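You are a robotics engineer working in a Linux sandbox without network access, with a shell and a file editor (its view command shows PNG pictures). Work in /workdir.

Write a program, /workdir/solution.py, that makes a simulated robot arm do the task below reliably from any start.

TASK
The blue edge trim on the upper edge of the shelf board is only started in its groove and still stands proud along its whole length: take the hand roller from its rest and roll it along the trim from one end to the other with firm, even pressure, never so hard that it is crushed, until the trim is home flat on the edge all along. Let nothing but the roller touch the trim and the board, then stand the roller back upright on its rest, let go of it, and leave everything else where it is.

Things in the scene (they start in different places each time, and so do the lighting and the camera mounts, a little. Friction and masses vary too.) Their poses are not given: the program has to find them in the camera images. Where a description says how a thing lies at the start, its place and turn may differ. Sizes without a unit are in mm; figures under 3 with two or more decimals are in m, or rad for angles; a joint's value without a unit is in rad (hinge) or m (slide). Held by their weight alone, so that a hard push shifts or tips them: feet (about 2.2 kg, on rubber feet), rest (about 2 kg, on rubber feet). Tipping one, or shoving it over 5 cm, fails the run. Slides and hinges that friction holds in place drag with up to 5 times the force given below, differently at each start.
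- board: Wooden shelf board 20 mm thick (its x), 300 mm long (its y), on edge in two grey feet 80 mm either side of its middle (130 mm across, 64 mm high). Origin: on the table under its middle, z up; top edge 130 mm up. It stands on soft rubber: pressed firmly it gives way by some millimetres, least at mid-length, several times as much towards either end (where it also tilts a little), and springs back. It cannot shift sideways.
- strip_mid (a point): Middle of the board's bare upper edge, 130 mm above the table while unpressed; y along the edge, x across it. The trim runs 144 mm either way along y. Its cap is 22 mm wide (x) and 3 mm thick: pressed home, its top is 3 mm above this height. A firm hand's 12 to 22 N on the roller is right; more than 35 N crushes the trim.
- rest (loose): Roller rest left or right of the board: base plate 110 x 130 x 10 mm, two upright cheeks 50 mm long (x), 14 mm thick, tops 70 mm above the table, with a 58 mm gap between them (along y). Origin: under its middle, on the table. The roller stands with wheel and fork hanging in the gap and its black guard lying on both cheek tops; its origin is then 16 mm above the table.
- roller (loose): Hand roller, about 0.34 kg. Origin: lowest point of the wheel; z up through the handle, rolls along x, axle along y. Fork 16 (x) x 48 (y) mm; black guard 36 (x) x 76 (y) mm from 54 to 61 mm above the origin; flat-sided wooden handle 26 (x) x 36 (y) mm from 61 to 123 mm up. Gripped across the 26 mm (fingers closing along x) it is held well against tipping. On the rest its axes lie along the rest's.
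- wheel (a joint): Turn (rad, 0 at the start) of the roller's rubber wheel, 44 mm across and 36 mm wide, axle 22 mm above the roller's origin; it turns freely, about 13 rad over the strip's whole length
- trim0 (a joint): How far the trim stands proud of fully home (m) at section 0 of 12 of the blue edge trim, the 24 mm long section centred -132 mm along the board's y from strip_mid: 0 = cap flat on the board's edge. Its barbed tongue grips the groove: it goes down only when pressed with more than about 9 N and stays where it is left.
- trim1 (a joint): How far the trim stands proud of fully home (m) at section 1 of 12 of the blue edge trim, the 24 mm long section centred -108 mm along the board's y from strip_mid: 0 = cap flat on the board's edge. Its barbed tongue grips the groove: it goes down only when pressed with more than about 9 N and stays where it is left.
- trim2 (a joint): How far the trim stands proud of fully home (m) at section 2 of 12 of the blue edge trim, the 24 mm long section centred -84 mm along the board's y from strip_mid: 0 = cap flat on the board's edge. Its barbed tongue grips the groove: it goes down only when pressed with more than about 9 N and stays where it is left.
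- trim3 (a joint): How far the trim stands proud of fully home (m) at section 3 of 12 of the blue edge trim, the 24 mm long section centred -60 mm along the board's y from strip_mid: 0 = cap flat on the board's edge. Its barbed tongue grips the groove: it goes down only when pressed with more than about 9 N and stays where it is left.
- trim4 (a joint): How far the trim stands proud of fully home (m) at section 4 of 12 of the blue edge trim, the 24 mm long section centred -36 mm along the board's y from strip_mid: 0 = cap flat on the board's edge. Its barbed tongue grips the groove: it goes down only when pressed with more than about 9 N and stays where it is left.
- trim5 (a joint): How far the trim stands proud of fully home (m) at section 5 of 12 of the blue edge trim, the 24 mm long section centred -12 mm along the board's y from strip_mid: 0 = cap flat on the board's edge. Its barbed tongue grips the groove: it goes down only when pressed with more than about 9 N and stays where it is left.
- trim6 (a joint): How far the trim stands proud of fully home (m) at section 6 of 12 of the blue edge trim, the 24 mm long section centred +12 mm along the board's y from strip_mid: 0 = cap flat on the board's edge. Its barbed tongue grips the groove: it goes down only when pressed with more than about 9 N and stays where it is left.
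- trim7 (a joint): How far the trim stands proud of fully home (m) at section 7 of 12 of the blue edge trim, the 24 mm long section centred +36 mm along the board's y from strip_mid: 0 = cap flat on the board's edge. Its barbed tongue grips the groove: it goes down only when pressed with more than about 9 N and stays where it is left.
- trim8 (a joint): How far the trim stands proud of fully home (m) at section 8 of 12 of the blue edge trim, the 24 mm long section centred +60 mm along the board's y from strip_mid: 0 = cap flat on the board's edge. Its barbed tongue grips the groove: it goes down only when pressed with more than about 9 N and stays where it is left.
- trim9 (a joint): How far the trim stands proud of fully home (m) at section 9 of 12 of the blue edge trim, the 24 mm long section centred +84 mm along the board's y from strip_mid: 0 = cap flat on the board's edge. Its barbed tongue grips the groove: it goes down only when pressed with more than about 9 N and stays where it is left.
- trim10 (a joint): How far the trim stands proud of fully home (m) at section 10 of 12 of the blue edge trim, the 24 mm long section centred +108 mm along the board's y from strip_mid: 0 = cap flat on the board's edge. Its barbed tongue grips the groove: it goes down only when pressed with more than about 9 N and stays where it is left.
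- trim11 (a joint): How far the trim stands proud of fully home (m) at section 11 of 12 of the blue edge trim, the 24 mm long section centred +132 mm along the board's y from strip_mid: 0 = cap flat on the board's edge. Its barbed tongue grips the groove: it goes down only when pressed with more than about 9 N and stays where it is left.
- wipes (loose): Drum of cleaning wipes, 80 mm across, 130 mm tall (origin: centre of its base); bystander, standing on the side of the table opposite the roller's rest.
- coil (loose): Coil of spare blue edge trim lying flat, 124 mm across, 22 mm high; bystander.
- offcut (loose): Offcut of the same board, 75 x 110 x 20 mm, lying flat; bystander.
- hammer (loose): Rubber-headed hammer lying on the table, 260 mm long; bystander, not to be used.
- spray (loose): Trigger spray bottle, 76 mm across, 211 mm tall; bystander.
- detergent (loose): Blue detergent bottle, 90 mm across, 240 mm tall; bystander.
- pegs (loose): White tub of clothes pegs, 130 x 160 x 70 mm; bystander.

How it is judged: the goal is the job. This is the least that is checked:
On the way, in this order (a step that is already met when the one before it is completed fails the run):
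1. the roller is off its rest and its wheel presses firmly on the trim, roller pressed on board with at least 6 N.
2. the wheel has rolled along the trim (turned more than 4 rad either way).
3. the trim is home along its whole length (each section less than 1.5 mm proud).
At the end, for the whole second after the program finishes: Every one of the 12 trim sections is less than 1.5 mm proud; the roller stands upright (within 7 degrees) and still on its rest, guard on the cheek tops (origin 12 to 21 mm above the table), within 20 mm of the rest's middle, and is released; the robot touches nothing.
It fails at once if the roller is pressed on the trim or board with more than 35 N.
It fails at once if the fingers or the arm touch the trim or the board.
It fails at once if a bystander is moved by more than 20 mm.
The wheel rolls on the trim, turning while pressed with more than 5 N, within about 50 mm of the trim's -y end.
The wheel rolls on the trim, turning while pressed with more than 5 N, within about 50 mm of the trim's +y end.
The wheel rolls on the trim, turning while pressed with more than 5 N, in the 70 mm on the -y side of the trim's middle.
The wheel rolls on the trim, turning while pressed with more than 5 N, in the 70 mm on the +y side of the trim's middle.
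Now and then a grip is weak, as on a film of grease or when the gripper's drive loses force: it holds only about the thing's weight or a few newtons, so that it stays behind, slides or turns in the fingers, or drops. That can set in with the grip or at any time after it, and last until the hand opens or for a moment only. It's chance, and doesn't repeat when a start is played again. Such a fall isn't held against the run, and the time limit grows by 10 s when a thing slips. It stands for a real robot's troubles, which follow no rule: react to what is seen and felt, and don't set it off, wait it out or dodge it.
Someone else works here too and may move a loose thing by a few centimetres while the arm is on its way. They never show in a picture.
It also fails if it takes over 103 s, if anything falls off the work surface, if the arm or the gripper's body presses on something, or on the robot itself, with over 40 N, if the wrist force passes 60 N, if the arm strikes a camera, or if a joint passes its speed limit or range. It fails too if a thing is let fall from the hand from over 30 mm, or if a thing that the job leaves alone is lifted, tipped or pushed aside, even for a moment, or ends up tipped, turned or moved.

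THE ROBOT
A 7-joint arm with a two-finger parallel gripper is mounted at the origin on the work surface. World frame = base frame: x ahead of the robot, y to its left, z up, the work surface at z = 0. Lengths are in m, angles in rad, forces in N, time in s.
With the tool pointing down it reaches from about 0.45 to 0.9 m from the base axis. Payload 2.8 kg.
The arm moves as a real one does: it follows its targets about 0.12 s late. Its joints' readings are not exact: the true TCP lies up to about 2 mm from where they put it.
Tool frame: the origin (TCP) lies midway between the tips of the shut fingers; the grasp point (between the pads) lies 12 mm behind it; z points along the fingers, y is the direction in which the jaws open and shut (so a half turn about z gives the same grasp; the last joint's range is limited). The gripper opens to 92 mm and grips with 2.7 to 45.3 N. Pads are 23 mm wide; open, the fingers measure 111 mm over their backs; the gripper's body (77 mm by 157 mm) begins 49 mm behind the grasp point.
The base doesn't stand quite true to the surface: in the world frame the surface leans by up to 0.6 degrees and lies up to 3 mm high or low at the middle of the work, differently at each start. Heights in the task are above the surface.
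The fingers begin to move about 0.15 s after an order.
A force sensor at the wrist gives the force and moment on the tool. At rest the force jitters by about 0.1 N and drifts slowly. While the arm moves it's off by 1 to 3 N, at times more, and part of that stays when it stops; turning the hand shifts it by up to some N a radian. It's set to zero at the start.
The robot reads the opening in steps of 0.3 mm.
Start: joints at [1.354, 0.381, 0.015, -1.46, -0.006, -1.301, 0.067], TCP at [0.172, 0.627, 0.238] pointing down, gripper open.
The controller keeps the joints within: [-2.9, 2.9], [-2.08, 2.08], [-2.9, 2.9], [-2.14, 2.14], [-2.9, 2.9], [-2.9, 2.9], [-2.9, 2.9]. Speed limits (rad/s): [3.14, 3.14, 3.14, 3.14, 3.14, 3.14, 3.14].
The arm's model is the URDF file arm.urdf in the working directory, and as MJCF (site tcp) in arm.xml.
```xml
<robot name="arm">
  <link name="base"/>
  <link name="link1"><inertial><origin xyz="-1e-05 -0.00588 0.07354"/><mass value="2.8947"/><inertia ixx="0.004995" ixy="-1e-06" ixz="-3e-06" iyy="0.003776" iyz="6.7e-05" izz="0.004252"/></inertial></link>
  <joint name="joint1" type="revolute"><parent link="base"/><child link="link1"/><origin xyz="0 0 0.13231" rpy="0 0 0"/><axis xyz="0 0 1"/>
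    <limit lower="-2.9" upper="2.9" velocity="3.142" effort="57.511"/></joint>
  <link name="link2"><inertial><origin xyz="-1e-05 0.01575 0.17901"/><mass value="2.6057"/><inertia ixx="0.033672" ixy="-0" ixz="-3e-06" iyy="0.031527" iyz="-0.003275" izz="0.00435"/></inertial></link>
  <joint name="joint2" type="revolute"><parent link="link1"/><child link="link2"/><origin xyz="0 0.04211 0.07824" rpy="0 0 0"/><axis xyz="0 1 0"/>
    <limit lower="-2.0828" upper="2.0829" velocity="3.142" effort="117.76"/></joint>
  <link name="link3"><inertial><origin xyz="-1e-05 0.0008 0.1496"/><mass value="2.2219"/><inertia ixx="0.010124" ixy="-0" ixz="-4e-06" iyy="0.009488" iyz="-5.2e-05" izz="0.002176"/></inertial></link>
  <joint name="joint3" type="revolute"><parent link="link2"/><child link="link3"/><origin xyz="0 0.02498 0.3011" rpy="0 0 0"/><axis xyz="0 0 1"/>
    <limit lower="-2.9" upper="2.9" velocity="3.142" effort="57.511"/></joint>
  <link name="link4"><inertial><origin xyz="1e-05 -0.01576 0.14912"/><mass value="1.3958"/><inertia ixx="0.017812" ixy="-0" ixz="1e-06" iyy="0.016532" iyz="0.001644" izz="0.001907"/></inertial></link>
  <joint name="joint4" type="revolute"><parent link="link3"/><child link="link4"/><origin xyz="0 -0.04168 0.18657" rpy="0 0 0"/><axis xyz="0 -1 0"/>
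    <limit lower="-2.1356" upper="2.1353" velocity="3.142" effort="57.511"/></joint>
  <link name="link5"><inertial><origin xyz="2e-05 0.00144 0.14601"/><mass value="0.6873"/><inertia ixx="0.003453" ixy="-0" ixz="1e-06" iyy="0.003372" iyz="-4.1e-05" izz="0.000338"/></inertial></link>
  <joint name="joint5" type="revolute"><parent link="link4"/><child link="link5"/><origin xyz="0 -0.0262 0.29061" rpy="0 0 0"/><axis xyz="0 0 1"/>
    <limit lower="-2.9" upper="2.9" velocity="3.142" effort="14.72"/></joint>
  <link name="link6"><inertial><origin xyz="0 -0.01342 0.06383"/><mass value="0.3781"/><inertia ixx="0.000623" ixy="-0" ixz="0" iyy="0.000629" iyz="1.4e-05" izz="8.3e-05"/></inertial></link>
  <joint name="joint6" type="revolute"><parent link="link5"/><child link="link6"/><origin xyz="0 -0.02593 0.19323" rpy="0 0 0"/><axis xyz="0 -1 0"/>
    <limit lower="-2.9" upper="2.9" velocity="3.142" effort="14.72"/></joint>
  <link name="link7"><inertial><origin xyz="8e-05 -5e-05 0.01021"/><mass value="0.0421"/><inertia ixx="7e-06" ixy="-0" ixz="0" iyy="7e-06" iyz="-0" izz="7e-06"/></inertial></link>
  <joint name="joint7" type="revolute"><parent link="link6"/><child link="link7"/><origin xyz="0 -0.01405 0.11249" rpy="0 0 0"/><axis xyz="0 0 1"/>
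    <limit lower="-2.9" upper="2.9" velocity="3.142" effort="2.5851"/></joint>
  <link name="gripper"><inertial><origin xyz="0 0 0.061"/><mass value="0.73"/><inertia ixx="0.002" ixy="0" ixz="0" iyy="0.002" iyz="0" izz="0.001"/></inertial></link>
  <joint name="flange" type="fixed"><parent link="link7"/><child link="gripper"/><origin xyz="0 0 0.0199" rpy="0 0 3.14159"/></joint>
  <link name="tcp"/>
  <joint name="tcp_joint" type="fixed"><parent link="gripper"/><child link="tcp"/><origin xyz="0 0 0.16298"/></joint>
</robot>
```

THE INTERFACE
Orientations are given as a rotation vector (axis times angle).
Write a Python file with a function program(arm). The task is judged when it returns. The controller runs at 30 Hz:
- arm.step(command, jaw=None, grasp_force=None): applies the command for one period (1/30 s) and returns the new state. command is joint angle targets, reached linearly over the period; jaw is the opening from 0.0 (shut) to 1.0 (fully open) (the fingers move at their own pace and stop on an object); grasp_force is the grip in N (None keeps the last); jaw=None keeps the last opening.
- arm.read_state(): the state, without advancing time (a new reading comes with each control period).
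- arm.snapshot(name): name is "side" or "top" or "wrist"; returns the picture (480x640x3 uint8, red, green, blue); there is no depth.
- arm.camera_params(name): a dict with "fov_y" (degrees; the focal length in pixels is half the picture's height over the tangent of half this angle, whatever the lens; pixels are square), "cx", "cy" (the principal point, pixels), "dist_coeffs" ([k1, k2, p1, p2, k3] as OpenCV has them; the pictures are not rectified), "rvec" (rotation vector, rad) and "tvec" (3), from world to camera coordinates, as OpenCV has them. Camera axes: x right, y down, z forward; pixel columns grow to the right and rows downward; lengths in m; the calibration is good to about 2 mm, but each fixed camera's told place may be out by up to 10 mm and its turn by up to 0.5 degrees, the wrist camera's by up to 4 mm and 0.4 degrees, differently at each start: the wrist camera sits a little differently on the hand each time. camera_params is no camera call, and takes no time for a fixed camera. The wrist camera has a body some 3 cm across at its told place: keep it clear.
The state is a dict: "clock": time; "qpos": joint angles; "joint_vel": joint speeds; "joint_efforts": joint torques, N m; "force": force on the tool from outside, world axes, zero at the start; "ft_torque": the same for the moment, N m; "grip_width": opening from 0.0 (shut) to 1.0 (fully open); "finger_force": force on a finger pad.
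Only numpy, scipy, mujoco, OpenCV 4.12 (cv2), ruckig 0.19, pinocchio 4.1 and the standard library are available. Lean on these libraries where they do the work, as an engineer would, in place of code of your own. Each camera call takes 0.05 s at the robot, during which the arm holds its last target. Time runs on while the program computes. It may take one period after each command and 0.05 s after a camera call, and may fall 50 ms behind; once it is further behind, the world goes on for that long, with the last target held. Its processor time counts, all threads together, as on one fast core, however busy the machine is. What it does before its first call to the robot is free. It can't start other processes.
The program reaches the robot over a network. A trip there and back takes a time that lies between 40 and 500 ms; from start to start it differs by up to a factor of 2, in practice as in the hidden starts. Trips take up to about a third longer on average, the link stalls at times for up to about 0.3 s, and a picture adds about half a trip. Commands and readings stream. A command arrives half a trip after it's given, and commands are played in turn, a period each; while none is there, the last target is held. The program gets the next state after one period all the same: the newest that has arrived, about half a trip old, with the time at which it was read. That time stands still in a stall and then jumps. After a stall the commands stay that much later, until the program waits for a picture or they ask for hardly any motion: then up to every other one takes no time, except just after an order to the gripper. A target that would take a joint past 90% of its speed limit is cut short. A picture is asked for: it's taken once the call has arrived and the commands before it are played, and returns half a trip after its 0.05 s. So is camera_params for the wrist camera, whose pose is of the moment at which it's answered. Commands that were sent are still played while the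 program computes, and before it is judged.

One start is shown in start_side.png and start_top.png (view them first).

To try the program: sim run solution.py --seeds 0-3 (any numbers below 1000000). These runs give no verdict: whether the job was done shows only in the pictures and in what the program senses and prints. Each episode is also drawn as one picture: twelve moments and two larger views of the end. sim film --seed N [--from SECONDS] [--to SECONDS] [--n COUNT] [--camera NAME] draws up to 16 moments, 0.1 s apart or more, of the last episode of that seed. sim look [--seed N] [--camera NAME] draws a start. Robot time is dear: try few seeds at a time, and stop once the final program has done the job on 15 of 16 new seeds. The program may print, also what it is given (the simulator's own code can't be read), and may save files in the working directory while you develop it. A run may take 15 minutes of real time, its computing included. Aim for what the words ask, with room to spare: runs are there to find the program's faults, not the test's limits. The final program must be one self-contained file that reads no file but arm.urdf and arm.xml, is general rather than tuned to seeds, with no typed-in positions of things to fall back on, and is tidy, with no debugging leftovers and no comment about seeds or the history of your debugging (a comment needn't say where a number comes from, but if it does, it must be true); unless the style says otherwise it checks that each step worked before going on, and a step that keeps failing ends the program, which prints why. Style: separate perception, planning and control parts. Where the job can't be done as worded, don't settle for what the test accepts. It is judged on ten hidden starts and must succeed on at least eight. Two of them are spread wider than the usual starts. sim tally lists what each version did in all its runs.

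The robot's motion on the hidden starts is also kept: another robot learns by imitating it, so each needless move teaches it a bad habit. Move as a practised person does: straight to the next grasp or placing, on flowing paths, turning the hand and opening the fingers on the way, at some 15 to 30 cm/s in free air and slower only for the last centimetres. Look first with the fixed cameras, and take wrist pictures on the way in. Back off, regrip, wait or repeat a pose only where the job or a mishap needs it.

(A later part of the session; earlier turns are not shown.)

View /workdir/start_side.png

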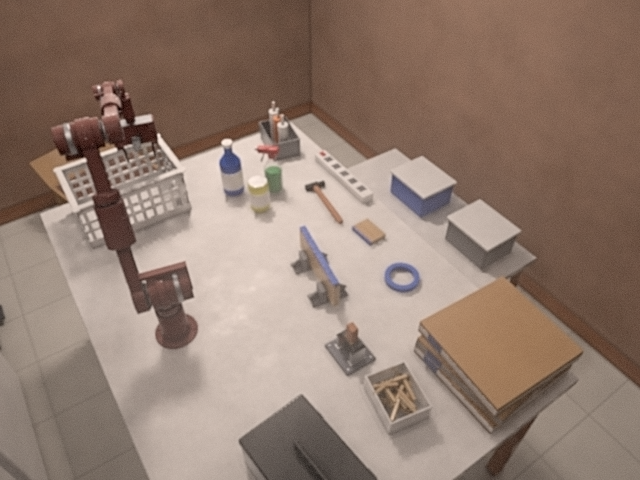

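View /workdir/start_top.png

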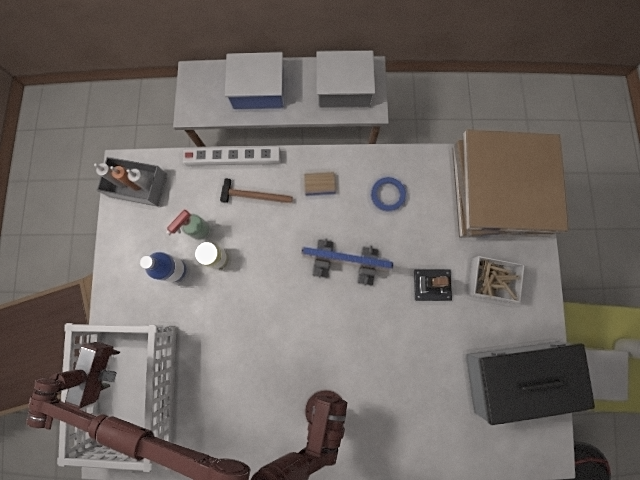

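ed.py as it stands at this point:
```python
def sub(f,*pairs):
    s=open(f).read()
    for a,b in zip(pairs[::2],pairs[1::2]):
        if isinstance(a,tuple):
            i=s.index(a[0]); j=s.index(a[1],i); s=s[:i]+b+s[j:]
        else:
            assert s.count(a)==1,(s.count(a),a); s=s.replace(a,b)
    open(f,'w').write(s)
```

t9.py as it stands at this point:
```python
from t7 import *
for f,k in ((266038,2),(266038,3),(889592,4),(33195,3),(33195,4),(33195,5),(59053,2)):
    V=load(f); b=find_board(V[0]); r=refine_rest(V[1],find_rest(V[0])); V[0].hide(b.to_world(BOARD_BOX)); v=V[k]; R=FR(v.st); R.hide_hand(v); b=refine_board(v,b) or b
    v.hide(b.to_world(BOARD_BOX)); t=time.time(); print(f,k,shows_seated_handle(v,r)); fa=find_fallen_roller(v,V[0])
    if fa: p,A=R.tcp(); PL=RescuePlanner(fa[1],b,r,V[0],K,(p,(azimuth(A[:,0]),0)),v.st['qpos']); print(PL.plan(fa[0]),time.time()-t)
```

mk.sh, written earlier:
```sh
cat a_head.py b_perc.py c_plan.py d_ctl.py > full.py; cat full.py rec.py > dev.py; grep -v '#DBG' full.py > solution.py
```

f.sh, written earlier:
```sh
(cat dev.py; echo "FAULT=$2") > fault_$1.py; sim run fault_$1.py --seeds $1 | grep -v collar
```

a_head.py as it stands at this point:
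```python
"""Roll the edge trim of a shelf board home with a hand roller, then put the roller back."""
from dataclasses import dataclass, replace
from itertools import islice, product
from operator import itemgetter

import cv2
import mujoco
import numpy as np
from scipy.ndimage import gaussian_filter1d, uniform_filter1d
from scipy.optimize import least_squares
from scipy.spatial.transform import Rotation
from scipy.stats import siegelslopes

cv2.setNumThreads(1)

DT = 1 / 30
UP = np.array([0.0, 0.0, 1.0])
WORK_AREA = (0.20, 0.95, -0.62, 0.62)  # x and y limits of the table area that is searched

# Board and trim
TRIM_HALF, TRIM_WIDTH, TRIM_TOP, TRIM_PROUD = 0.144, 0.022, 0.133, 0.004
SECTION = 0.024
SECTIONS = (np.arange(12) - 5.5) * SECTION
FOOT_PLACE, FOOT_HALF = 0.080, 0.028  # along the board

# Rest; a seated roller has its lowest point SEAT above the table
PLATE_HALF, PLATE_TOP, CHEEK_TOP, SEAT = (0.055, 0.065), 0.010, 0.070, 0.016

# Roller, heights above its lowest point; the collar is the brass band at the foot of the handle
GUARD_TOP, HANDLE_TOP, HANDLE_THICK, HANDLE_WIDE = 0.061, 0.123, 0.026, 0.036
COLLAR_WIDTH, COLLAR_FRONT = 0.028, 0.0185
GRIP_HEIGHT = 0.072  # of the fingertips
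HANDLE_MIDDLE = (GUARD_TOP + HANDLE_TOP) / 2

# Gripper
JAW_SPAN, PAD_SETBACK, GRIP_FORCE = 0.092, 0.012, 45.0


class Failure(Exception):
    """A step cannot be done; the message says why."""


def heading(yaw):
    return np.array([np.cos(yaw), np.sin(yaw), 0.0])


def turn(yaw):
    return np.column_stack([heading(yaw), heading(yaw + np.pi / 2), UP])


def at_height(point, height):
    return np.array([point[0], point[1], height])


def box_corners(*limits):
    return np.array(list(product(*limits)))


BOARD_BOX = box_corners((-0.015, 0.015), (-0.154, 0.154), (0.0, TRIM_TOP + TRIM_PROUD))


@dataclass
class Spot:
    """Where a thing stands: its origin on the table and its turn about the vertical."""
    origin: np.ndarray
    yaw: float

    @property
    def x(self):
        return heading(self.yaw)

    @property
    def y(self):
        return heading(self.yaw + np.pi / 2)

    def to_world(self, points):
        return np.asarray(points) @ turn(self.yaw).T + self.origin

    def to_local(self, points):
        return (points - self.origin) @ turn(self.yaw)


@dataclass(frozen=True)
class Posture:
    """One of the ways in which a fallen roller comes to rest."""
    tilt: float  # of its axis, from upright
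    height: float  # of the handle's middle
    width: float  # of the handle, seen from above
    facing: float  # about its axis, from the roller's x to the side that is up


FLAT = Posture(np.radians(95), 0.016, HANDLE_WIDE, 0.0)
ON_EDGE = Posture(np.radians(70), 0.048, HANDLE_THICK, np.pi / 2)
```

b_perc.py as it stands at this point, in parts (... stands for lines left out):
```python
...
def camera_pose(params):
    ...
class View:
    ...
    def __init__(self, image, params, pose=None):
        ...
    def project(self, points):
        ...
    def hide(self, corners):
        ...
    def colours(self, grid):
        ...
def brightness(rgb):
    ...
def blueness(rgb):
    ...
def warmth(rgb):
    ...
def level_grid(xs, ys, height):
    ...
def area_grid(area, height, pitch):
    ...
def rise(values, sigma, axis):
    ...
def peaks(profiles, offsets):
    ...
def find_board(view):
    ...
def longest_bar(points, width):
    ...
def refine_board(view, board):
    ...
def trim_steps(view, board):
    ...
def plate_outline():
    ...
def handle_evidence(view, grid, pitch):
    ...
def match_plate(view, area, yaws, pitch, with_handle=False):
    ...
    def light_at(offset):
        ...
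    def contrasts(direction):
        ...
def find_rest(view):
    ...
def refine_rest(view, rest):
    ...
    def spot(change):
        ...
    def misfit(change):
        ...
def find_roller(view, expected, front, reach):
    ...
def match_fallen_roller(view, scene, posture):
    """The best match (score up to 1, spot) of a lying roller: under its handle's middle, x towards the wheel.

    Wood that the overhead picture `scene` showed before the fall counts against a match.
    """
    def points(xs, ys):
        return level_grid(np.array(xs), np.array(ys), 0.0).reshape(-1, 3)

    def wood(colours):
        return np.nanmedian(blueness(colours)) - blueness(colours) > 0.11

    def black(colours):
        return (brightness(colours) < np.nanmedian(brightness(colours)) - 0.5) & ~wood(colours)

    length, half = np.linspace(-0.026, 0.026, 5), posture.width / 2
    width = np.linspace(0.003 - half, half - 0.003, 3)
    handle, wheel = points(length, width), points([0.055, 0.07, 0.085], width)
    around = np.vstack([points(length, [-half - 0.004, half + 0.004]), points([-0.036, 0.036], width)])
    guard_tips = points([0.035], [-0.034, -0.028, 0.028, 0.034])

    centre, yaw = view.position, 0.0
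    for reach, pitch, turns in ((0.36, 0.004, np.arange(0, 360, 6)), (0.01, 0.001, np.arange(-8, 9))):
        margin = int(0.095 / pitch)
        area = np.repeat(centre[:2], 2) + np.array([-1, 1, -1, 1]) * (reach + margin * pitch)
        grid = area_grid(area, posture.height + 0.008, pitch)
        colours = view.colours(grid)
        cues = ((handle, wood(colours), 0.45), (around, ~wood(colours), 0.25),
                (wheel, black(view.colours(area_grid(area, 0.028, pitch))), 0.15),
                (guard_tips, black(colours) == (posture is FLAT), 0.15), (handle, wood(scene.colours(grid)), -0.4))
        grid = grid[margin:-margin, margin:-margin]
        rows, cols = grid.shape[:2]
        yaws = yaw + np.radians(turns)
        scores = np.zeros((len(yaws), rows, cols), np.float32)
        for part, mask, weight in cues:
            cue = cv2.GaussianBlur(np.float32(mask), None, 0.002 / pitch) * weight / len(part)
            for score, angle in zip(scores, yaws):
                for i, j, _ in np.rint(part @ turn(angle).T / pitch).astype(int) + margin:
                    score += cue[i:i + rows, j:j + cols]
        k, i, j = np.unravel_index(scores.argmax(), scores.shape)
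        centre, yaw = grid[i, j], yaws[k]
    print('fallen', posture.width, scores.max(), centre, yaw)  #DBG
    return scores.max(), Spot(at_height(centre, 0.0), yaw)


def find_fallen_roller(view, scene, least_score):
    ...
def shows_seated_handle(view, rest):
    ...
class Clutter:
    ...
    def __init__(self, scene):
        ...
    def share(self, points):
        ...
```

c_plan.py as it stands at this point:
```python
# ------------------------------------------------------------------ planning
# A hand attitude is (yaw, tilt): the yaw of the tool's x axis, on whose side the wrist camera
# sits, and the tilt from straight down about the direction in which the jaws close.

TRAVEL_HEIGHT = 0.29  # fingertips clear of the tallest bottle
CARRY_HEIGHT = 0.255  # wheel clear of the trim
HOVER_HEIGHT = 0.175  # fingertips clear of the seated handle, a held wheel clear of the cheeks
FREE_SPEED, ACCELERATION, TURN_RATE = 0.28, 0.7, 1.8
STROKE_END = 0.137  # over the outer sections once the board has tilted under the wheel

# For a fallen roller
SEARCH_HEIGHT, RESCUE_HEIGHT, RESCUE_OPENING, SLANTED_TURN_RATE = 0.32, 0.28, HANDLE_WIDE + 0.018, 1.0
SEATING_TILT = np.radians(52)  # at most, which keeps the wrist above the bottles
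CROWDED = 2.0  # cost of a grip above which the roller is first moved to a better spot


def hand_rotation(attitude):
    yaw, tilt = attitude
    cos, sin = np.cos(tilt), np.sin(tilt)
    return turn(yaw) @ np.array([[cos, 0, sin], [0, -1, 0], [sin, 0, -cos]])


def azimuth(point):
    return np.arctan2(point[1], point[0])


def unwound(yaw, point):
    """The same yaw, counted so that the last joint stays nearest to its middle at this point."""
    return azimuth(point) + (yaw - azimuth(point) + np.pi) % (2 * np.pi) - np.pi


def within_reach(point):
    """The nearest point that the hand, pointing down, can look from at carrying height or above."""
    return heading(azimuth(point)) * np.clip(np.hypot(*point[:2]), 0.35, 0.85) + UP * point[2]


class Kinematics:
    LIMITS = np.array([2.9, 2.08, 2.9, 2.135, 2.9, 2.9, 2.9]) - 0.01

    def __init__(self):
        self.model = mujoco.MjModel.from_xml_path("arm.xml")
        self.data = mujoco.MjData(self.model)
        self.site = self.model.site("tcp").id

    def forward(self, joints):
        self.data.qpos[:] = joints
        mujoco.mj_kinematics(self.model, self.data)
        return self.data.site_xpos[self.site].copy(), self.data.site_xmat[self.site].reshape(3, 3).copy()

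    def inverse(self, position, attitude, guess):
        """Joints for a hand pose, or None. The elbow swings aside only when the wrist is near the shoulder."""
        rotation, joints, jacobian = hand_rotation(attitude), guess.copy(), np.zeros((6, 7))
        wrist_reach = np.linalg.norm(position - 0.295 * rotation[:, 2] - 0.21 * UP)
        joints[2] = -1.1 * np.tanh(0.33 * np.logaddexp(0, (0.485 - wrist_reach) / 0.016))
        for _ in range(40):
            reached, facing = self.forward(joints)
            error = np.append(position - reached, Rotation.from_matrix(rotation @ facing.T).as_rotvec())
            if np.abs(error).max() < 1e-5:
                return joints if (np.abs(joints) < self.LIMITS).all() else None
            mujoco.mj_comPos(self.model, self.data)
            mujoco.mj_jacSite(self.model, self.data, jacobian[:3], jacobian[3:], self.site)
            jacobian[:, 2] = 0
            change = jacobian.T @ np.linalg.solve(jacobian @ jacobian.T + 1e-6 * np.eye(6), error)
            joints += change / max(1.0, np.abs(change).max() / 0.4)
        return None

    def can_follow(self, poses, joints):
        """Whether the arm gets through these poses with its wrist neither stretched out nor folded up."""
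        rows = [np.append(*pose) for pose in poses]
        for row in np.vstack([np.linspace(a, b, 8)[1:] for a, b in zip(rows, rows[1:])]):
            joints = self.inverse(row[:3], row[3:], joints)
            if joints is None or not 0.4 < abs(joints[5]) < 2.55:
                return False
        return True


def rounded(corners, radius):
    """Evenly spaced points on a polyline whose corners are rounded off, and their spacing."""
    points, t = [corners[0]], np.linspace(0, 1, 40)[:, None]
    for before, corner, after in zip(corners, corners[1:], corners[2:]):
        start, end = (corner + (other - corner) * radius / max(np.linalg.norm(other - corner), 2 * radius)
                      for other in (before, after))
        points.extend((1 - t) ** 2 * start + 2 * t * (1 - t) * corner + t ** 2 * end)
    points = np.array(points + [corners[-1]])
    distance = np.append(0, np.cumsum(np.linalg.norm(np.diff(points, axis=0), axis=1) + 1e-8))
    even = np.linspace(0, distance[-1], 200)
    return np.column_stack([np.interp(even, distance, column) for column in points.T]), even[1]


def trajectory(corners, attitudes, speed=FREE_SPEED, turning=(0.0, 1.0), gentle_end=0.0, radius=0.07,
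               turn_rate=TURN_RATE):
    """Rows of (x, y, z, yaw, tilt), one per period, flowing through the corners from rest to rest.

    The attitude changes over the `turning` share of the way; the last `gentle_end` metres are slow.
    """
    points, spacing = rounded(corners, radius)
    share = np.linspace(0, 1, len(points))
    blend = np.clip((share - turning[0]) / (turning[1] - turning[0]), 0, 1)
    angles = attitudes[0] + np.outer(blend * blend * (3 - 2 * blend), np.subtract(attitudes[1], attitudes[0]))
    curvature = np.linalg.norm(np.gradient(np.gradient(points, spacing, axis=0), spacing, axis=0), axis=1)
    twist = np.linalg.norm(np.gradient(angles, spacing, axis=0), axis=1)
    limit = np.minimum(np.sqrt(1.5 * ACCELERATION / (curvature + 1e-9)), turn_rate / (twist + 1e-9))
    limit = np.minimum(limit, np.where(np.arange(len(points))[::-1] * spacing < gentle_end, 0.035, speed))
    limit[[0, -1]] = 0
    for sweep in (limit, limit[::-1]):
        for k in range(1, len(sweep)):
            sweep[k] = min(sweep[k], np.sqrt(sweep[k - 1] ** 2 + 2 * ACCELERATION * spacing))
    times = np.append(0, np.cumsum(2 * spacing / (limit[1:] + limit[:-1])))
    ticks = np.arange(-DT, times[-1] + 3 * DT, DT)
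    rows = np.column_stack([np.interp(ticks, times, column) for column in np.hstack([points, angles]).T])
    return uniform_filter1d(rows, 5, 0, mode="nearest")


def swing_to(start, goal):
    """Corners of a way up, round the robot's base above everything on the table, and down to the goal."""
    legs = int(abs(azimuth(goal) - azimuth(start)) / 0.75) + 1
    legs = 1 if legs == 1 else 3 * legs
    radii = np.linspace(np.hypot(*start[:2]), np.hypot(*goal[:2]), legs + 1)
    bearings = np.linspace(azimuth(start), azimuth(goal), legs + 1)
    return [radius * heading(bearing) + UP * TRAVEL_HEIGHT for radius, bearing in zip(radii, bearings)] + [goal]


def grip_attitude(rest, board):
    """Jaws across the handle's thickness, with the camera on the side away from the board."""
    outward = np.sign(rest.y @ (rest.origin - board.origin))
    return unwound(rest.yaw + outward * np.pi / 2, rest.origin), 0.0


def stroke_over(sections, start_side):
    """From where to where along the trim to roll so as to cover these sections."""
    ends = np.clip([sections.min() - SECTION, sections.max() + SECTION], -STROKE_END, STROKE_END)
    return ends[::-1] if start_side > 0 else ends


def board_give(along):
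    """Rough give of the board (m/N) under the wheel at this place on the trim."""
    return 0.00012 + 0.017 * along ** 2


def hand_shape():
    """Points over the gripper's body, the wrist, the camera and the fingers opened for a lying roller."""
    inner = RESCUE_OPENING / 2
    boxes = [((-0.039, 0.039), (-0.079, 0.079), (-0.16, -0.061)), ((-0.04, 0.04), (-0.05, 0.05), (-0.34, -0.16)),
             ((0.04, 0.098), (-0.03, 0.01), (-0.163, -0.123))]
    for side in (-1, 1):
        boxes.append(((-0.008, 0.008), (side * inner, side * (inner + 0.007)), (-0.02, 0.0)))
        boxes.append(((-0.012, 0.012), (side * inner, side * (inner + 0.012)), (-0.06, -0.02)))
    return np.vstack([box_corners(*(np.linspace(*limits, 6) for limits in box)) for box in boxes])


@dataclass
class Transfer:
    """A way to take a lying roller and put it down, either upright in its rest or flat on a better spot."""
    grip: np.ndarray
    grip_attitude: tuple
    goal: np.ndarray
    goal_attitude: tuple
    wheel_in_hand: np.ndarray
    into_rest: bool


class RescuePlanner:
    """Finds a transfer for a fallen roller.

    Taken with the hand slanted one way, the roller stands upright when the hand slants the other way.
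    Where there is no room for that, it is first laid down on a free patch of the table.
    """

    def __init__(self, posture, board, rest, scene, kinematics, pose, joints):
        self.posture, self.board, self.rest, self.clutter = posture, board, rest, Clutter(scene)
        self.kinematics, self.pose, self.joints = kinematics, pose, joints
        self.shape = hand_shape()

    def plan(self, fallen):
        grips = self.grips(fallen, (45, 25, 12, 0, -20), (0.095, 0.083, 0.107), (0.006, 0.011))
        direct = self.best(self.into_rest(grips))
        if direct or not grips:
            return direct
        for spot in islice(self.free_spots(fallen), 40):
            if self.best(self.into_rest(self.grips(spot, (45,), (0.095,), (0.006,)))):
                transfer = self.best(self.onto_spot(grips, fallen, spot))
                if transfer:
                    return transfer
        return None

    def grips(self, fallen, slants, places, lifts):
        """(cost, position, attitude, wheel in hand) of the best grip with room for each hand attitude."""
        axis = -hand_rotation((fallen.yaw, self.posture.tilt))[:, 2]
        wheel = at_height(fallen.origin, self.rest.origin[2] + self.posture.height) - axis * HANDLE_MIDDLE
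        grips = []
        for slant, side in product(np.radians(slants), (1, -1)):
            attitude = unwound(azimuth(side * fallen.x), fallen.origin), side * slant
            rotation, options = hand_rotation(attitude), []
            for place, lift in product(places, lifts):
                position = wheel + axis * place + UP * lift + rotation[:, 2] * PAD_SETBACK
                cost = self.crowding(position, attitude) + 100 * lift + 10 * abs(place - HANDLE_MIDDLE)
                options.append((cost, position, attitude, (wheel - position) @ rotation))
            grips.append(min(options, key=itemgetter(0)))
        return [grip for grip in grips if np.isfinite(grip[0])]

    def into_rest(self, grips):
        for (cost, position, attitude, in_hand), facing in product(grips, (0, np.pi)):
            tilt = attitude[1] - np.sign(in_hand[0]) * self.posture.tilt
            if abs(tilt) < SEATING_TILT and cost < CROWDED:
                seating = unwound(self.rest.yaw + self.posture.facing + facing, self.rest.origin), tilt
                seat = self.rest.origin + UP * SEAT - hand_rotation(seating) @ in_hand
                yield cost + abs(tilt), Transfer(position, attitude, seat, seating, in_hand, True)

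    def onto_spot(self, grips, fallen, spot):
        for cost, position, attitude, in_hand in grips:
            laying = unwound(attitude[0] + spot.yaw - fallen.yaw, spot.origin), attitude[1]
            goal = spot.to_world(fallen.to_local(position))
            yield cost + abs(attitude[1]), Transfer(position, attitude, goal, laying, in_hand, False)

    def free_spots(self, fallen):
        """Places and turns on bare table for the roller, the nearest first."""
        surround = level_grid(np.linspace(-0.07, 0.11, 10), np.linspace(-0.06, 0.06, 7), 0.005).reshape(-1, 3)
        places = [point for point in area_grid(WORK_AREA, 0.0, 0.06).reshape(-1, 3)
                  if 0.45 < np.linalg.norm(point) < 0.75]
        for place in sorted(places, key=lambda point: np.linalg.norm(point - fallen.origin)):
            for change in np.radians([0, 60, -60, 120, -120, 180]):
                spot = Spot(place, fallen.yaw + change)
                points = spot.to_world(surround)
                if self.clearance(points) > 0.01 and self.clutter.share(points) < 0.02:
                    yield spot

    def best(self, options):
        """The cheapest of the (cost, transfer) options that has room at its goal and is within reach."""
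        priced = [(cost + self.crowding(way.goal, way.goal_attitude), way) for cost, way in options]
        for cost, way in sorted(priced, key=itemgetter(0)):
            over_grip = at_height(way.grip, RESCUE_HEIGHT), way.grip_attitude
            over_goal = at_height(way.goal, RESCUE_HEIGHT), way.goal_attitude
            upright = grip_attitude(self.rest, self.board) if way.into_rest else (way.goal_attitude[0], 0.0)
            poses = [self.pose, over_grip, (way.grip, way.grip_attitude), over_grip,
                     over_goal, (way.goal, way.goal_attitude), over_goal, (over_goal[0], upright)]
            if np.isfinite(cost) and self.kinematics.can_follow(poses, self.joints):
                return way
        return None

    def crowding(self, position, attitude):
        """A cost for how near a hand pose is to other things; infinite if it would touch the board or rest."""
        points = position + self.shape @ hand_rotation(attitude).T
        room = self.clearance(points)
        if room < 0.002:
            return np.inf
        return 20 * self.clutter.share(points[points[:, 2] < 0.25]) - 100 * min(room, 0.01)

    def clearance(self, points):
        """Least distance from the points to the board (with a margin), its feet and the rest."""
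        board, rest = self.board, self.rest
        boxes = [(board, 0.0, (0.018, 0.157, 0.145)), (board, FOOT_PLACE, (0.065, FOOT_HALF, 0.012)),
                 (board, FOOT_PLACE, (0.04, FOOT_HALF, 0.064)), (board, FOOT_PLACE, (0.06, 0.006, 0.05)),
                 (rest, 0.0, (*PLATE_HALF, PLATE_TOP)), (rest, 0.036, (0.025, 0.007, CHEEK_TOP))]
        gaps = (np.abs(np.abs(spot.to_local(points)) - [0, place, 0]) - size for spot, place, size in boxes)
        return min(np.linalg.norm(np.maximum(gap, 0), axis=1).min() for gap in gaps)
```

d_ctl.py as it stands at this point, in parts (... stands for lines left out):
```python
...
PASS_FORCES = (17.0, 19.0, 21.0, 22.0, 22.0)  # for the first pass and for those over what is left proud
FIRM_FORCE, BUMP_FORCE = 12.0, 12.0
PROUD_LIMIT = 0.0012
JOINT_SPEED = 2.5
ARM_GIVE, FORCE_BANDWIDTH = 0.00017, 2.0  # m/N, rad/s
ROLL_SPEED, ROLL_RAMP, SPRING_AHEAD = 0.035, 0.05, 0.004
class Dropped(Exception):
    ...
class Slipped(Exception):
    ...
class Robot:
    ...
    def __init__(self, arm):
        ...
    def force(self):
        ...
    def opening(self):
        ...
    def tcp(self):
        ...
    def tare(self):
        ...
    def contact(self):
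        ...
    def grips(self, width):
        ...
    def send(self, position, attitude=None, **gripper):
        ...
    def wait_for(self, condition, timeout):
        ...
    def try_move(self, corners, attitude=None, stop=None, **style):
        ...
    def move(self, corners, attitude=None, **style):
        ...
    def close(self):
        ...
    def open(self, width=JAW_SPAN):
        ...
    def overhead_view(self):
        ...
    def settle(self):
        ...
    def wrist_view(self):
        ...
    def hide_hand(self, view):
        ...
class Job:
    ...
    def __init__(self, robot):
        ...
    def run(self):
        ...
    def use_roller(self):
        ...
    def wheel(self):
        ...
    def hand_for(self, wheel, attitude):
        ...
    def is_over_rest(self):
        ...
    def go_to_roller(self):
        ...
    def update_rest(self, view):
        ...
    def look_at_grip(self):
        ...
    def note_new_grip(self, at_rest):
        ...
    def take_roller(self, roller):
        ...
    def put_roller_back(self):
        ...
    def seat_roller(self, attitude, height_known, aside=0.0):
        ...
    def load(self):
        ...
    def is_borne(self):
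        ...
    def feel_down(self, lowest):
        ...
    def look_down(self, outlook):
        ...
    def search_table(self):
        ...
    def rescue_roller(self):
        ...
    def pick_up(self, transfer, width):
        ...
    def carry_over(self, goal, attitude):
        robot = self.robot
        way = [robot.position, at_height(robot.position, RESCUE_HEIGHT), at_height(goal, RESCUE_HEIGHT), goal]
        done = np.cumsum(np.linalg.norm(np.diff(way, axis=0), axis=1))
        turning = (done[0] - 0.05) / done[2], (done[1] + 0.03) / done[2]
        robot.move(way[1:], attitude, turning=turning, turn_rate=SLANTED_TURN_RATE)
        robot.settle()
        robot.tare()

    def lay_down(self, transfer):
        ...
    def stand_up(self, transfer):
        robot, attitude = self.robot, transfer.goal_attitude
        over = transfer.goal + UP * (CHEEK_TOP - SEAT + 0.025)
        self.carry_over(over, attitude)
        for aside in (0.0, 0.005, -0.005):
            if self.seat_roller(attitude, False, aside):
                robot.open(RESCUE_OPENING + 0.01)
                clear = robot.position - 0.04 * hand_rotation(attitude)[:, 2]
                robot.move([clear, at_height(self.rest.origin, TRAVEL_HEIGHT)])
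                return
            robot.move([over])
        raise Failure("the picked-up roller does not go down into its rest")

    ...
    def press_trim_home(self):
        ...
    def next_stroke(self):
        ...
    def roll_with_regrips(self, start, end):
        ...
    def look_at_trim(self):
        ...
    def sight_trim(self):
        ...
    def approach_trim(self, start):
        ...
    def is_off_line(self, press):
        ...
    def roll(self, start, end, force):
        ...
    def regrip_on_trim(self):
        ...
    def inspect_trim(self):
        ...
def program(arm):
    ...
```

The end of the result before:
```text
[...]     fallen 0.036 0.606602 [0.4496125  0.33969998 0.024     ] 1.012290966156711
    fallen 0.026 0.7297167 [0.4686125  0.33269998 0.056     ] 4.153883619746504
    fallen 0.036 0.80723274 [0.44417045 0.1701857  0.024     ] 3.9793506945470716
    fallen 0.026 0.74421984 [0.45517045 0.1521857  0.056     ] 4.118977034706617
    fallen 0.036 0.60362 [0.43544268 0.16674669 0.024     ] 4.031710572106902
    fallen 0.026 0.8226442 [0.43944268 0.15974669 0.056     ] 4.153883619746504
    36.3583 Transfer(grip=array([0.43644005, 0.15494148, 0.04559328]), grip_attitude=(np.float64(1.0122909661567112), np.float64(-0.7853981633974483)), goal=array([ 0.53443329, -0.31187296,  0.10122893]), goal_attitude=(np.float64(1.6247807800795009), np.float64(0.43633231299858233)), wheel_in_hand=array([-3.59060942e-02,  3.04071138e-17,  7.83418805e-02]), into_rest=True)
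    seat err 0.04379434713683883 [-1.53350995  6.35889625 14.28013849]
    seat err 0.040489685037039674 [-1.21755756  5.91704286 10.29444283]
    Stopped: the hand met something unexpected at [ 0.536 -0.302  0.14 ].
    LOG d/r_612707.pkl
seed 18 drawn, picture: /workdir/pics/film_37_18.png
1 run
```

```bash
cd /workdir; python3 show.py 612707 38 53; python3 -c "
import cv2
cv2.imwrite('m.png',cv2.resize(cv2.imread('m.png'),None,fx=.75,fy=.75))"
```

View /workdir/m.png

View /workdir/pics/film_37_18.png

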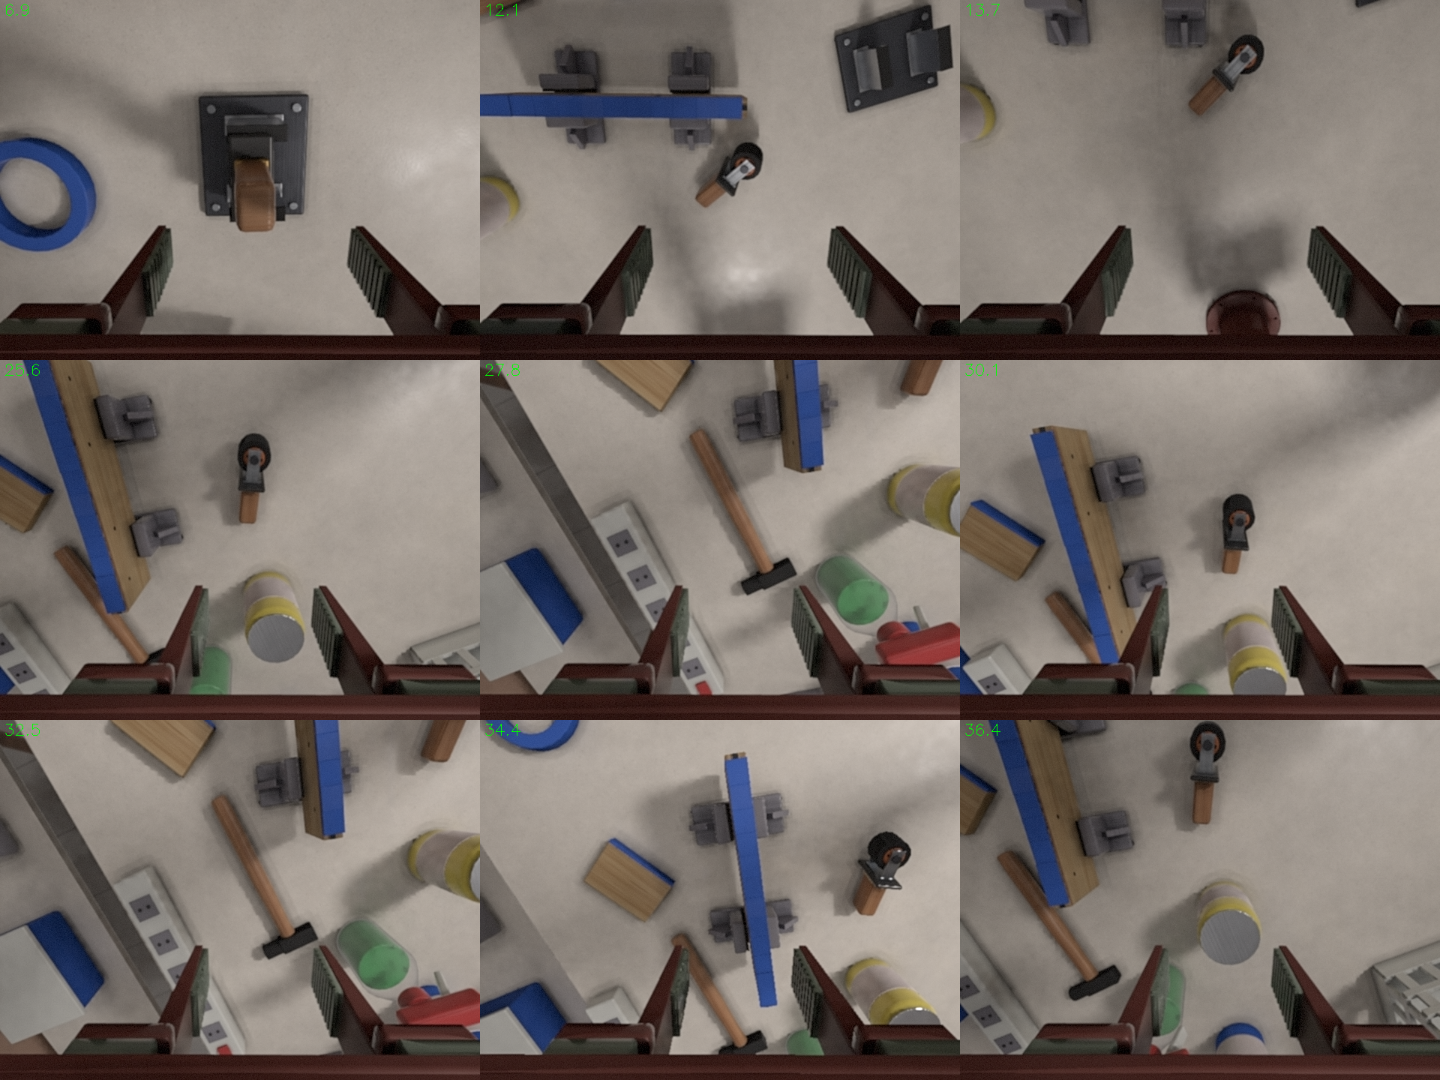

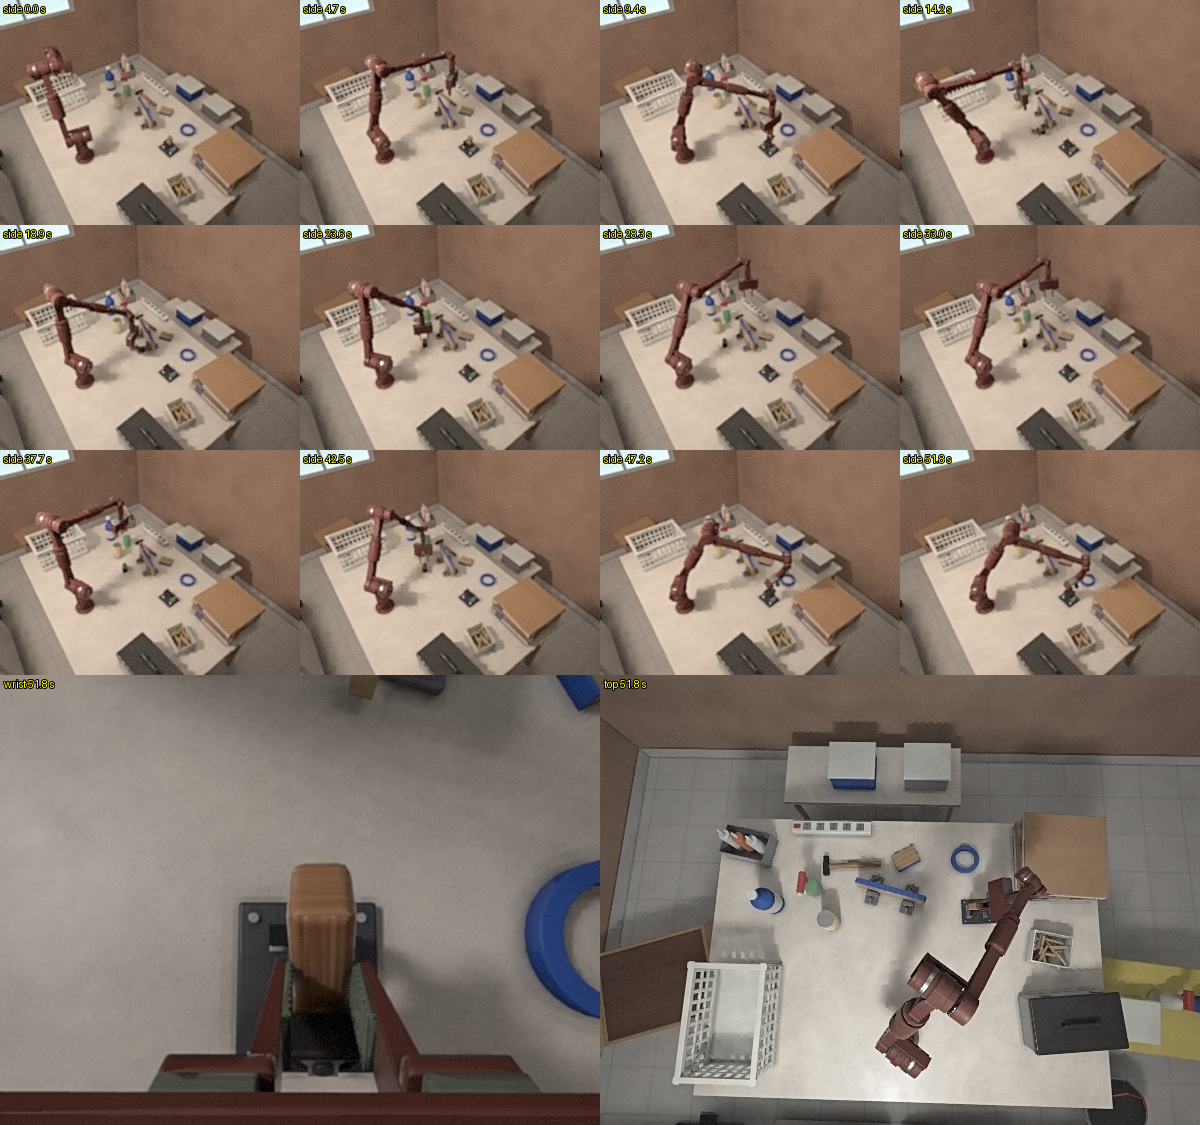

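```bash
cd /workdir; python3 - <<'E'
from ed import sub
sub('a_head.py',"0.016, HANDLE_WIDE, 0.0)","0.016, HANDLE_WIDE, 0.0)  # on the wheel and the handle's end","np.radians(70), 0.048, HANDLE_THICK, np.pi / 2)","np.radians(108), 0.027, HANDLE_THICK, np.pi / 2)  # on the guard's and the handle's end")
sub('b_perc.py',("    length, half = np.linspace(-0.026","    centre, yaw = view.position"),
'''    half = posture.width / 2
    length, width = np.linspace(-0.026, 0.026 if posture is FLAT else 0.01, 5), np.array([-1, 0, 1]) * (half - 0.003)
    handle = points(length, width)
    around = np.vstack([points(length, [-half - 0.004, half + 0.004]), points([-0.037, 0.036], width)])
    guard_tips = points([0.035], [-0.034, -0.028, 0.028, 0.034])
    if posture is FLAT:
        wheel, wheel_height = points([0.055, 0.07, 0.085], width), 0.028
    else:
        wheel, wheel_height = np.array([0.017 * heading(a) + [0.063, 0, 0] for a in np.linspace(-2, 2, 7)]), 0.06

''',"area_grid(area, 0.028, pitch)","area_grid(area, wheel_height, pitch)",
"(posture is FLAT), 0.15), (handle, wood(scene.colours(grid)), -0.4))","(posture is FLAT), 0.15),\n                (handle, wood(scene.colours(area_grid(area, 0.02, pitch))), -0.4))")
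sub('c_plan.py',"self.grips(fallen, (45, 25, 12, 0, -20),","self.grips(fallen, (self.slant, 0.4, 0.2, 0.0, -0.35),","self.grips(spot, (45,)","self.grips(spot, (self.slant,)","product(np.radians(slants),","product(slants,",
"        self.shape = hand_shape()\n","        self.shape, self.slant = hand_shape(), posture.tilt - SEATING_TILT\n",
"abs(tilt) < SEATING_TILT and","np.isclose(abs(tilt), SEATING_TILT) and","yield cost + abs(tilt), Transfer","yield cost, Transfer",
"np.radians(52)  # at most, which keeps the wrist above the bottles","np.radians(50)  # small enough to keep the wrist above the bottles")
sub('d_ctl.py',"            robot.move([over])\n","            robot.settle()\n            robot.move([at_height(robot.position, over[2])])\n")
E
sh mk.sh; sed -i 's/^for f,k in .*/for f,k in [(612707,k) for k in range(2,10)]+[(33195,3),(33195,5),(266038,2),(889592,4)]:/; /if fa:/d' t9.py; python3 t9.py
```

```text
612707 2 False
Traceback (most recent call last):
  File "/workdir/t9.py", line 4, in <module>
    v.hide(b.to_world(BOARD_BOX)); t=time.time(); print(f,k,shows_seated_handle(v,r)); fa=find_fallen_roller(v,V[0])
                                                                                          ~~~~~~~~~~~~~~~~~~^^^^^^^^
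TypeError: find_fallen_roller() missing 1 required positional argument: 'least_score'
```

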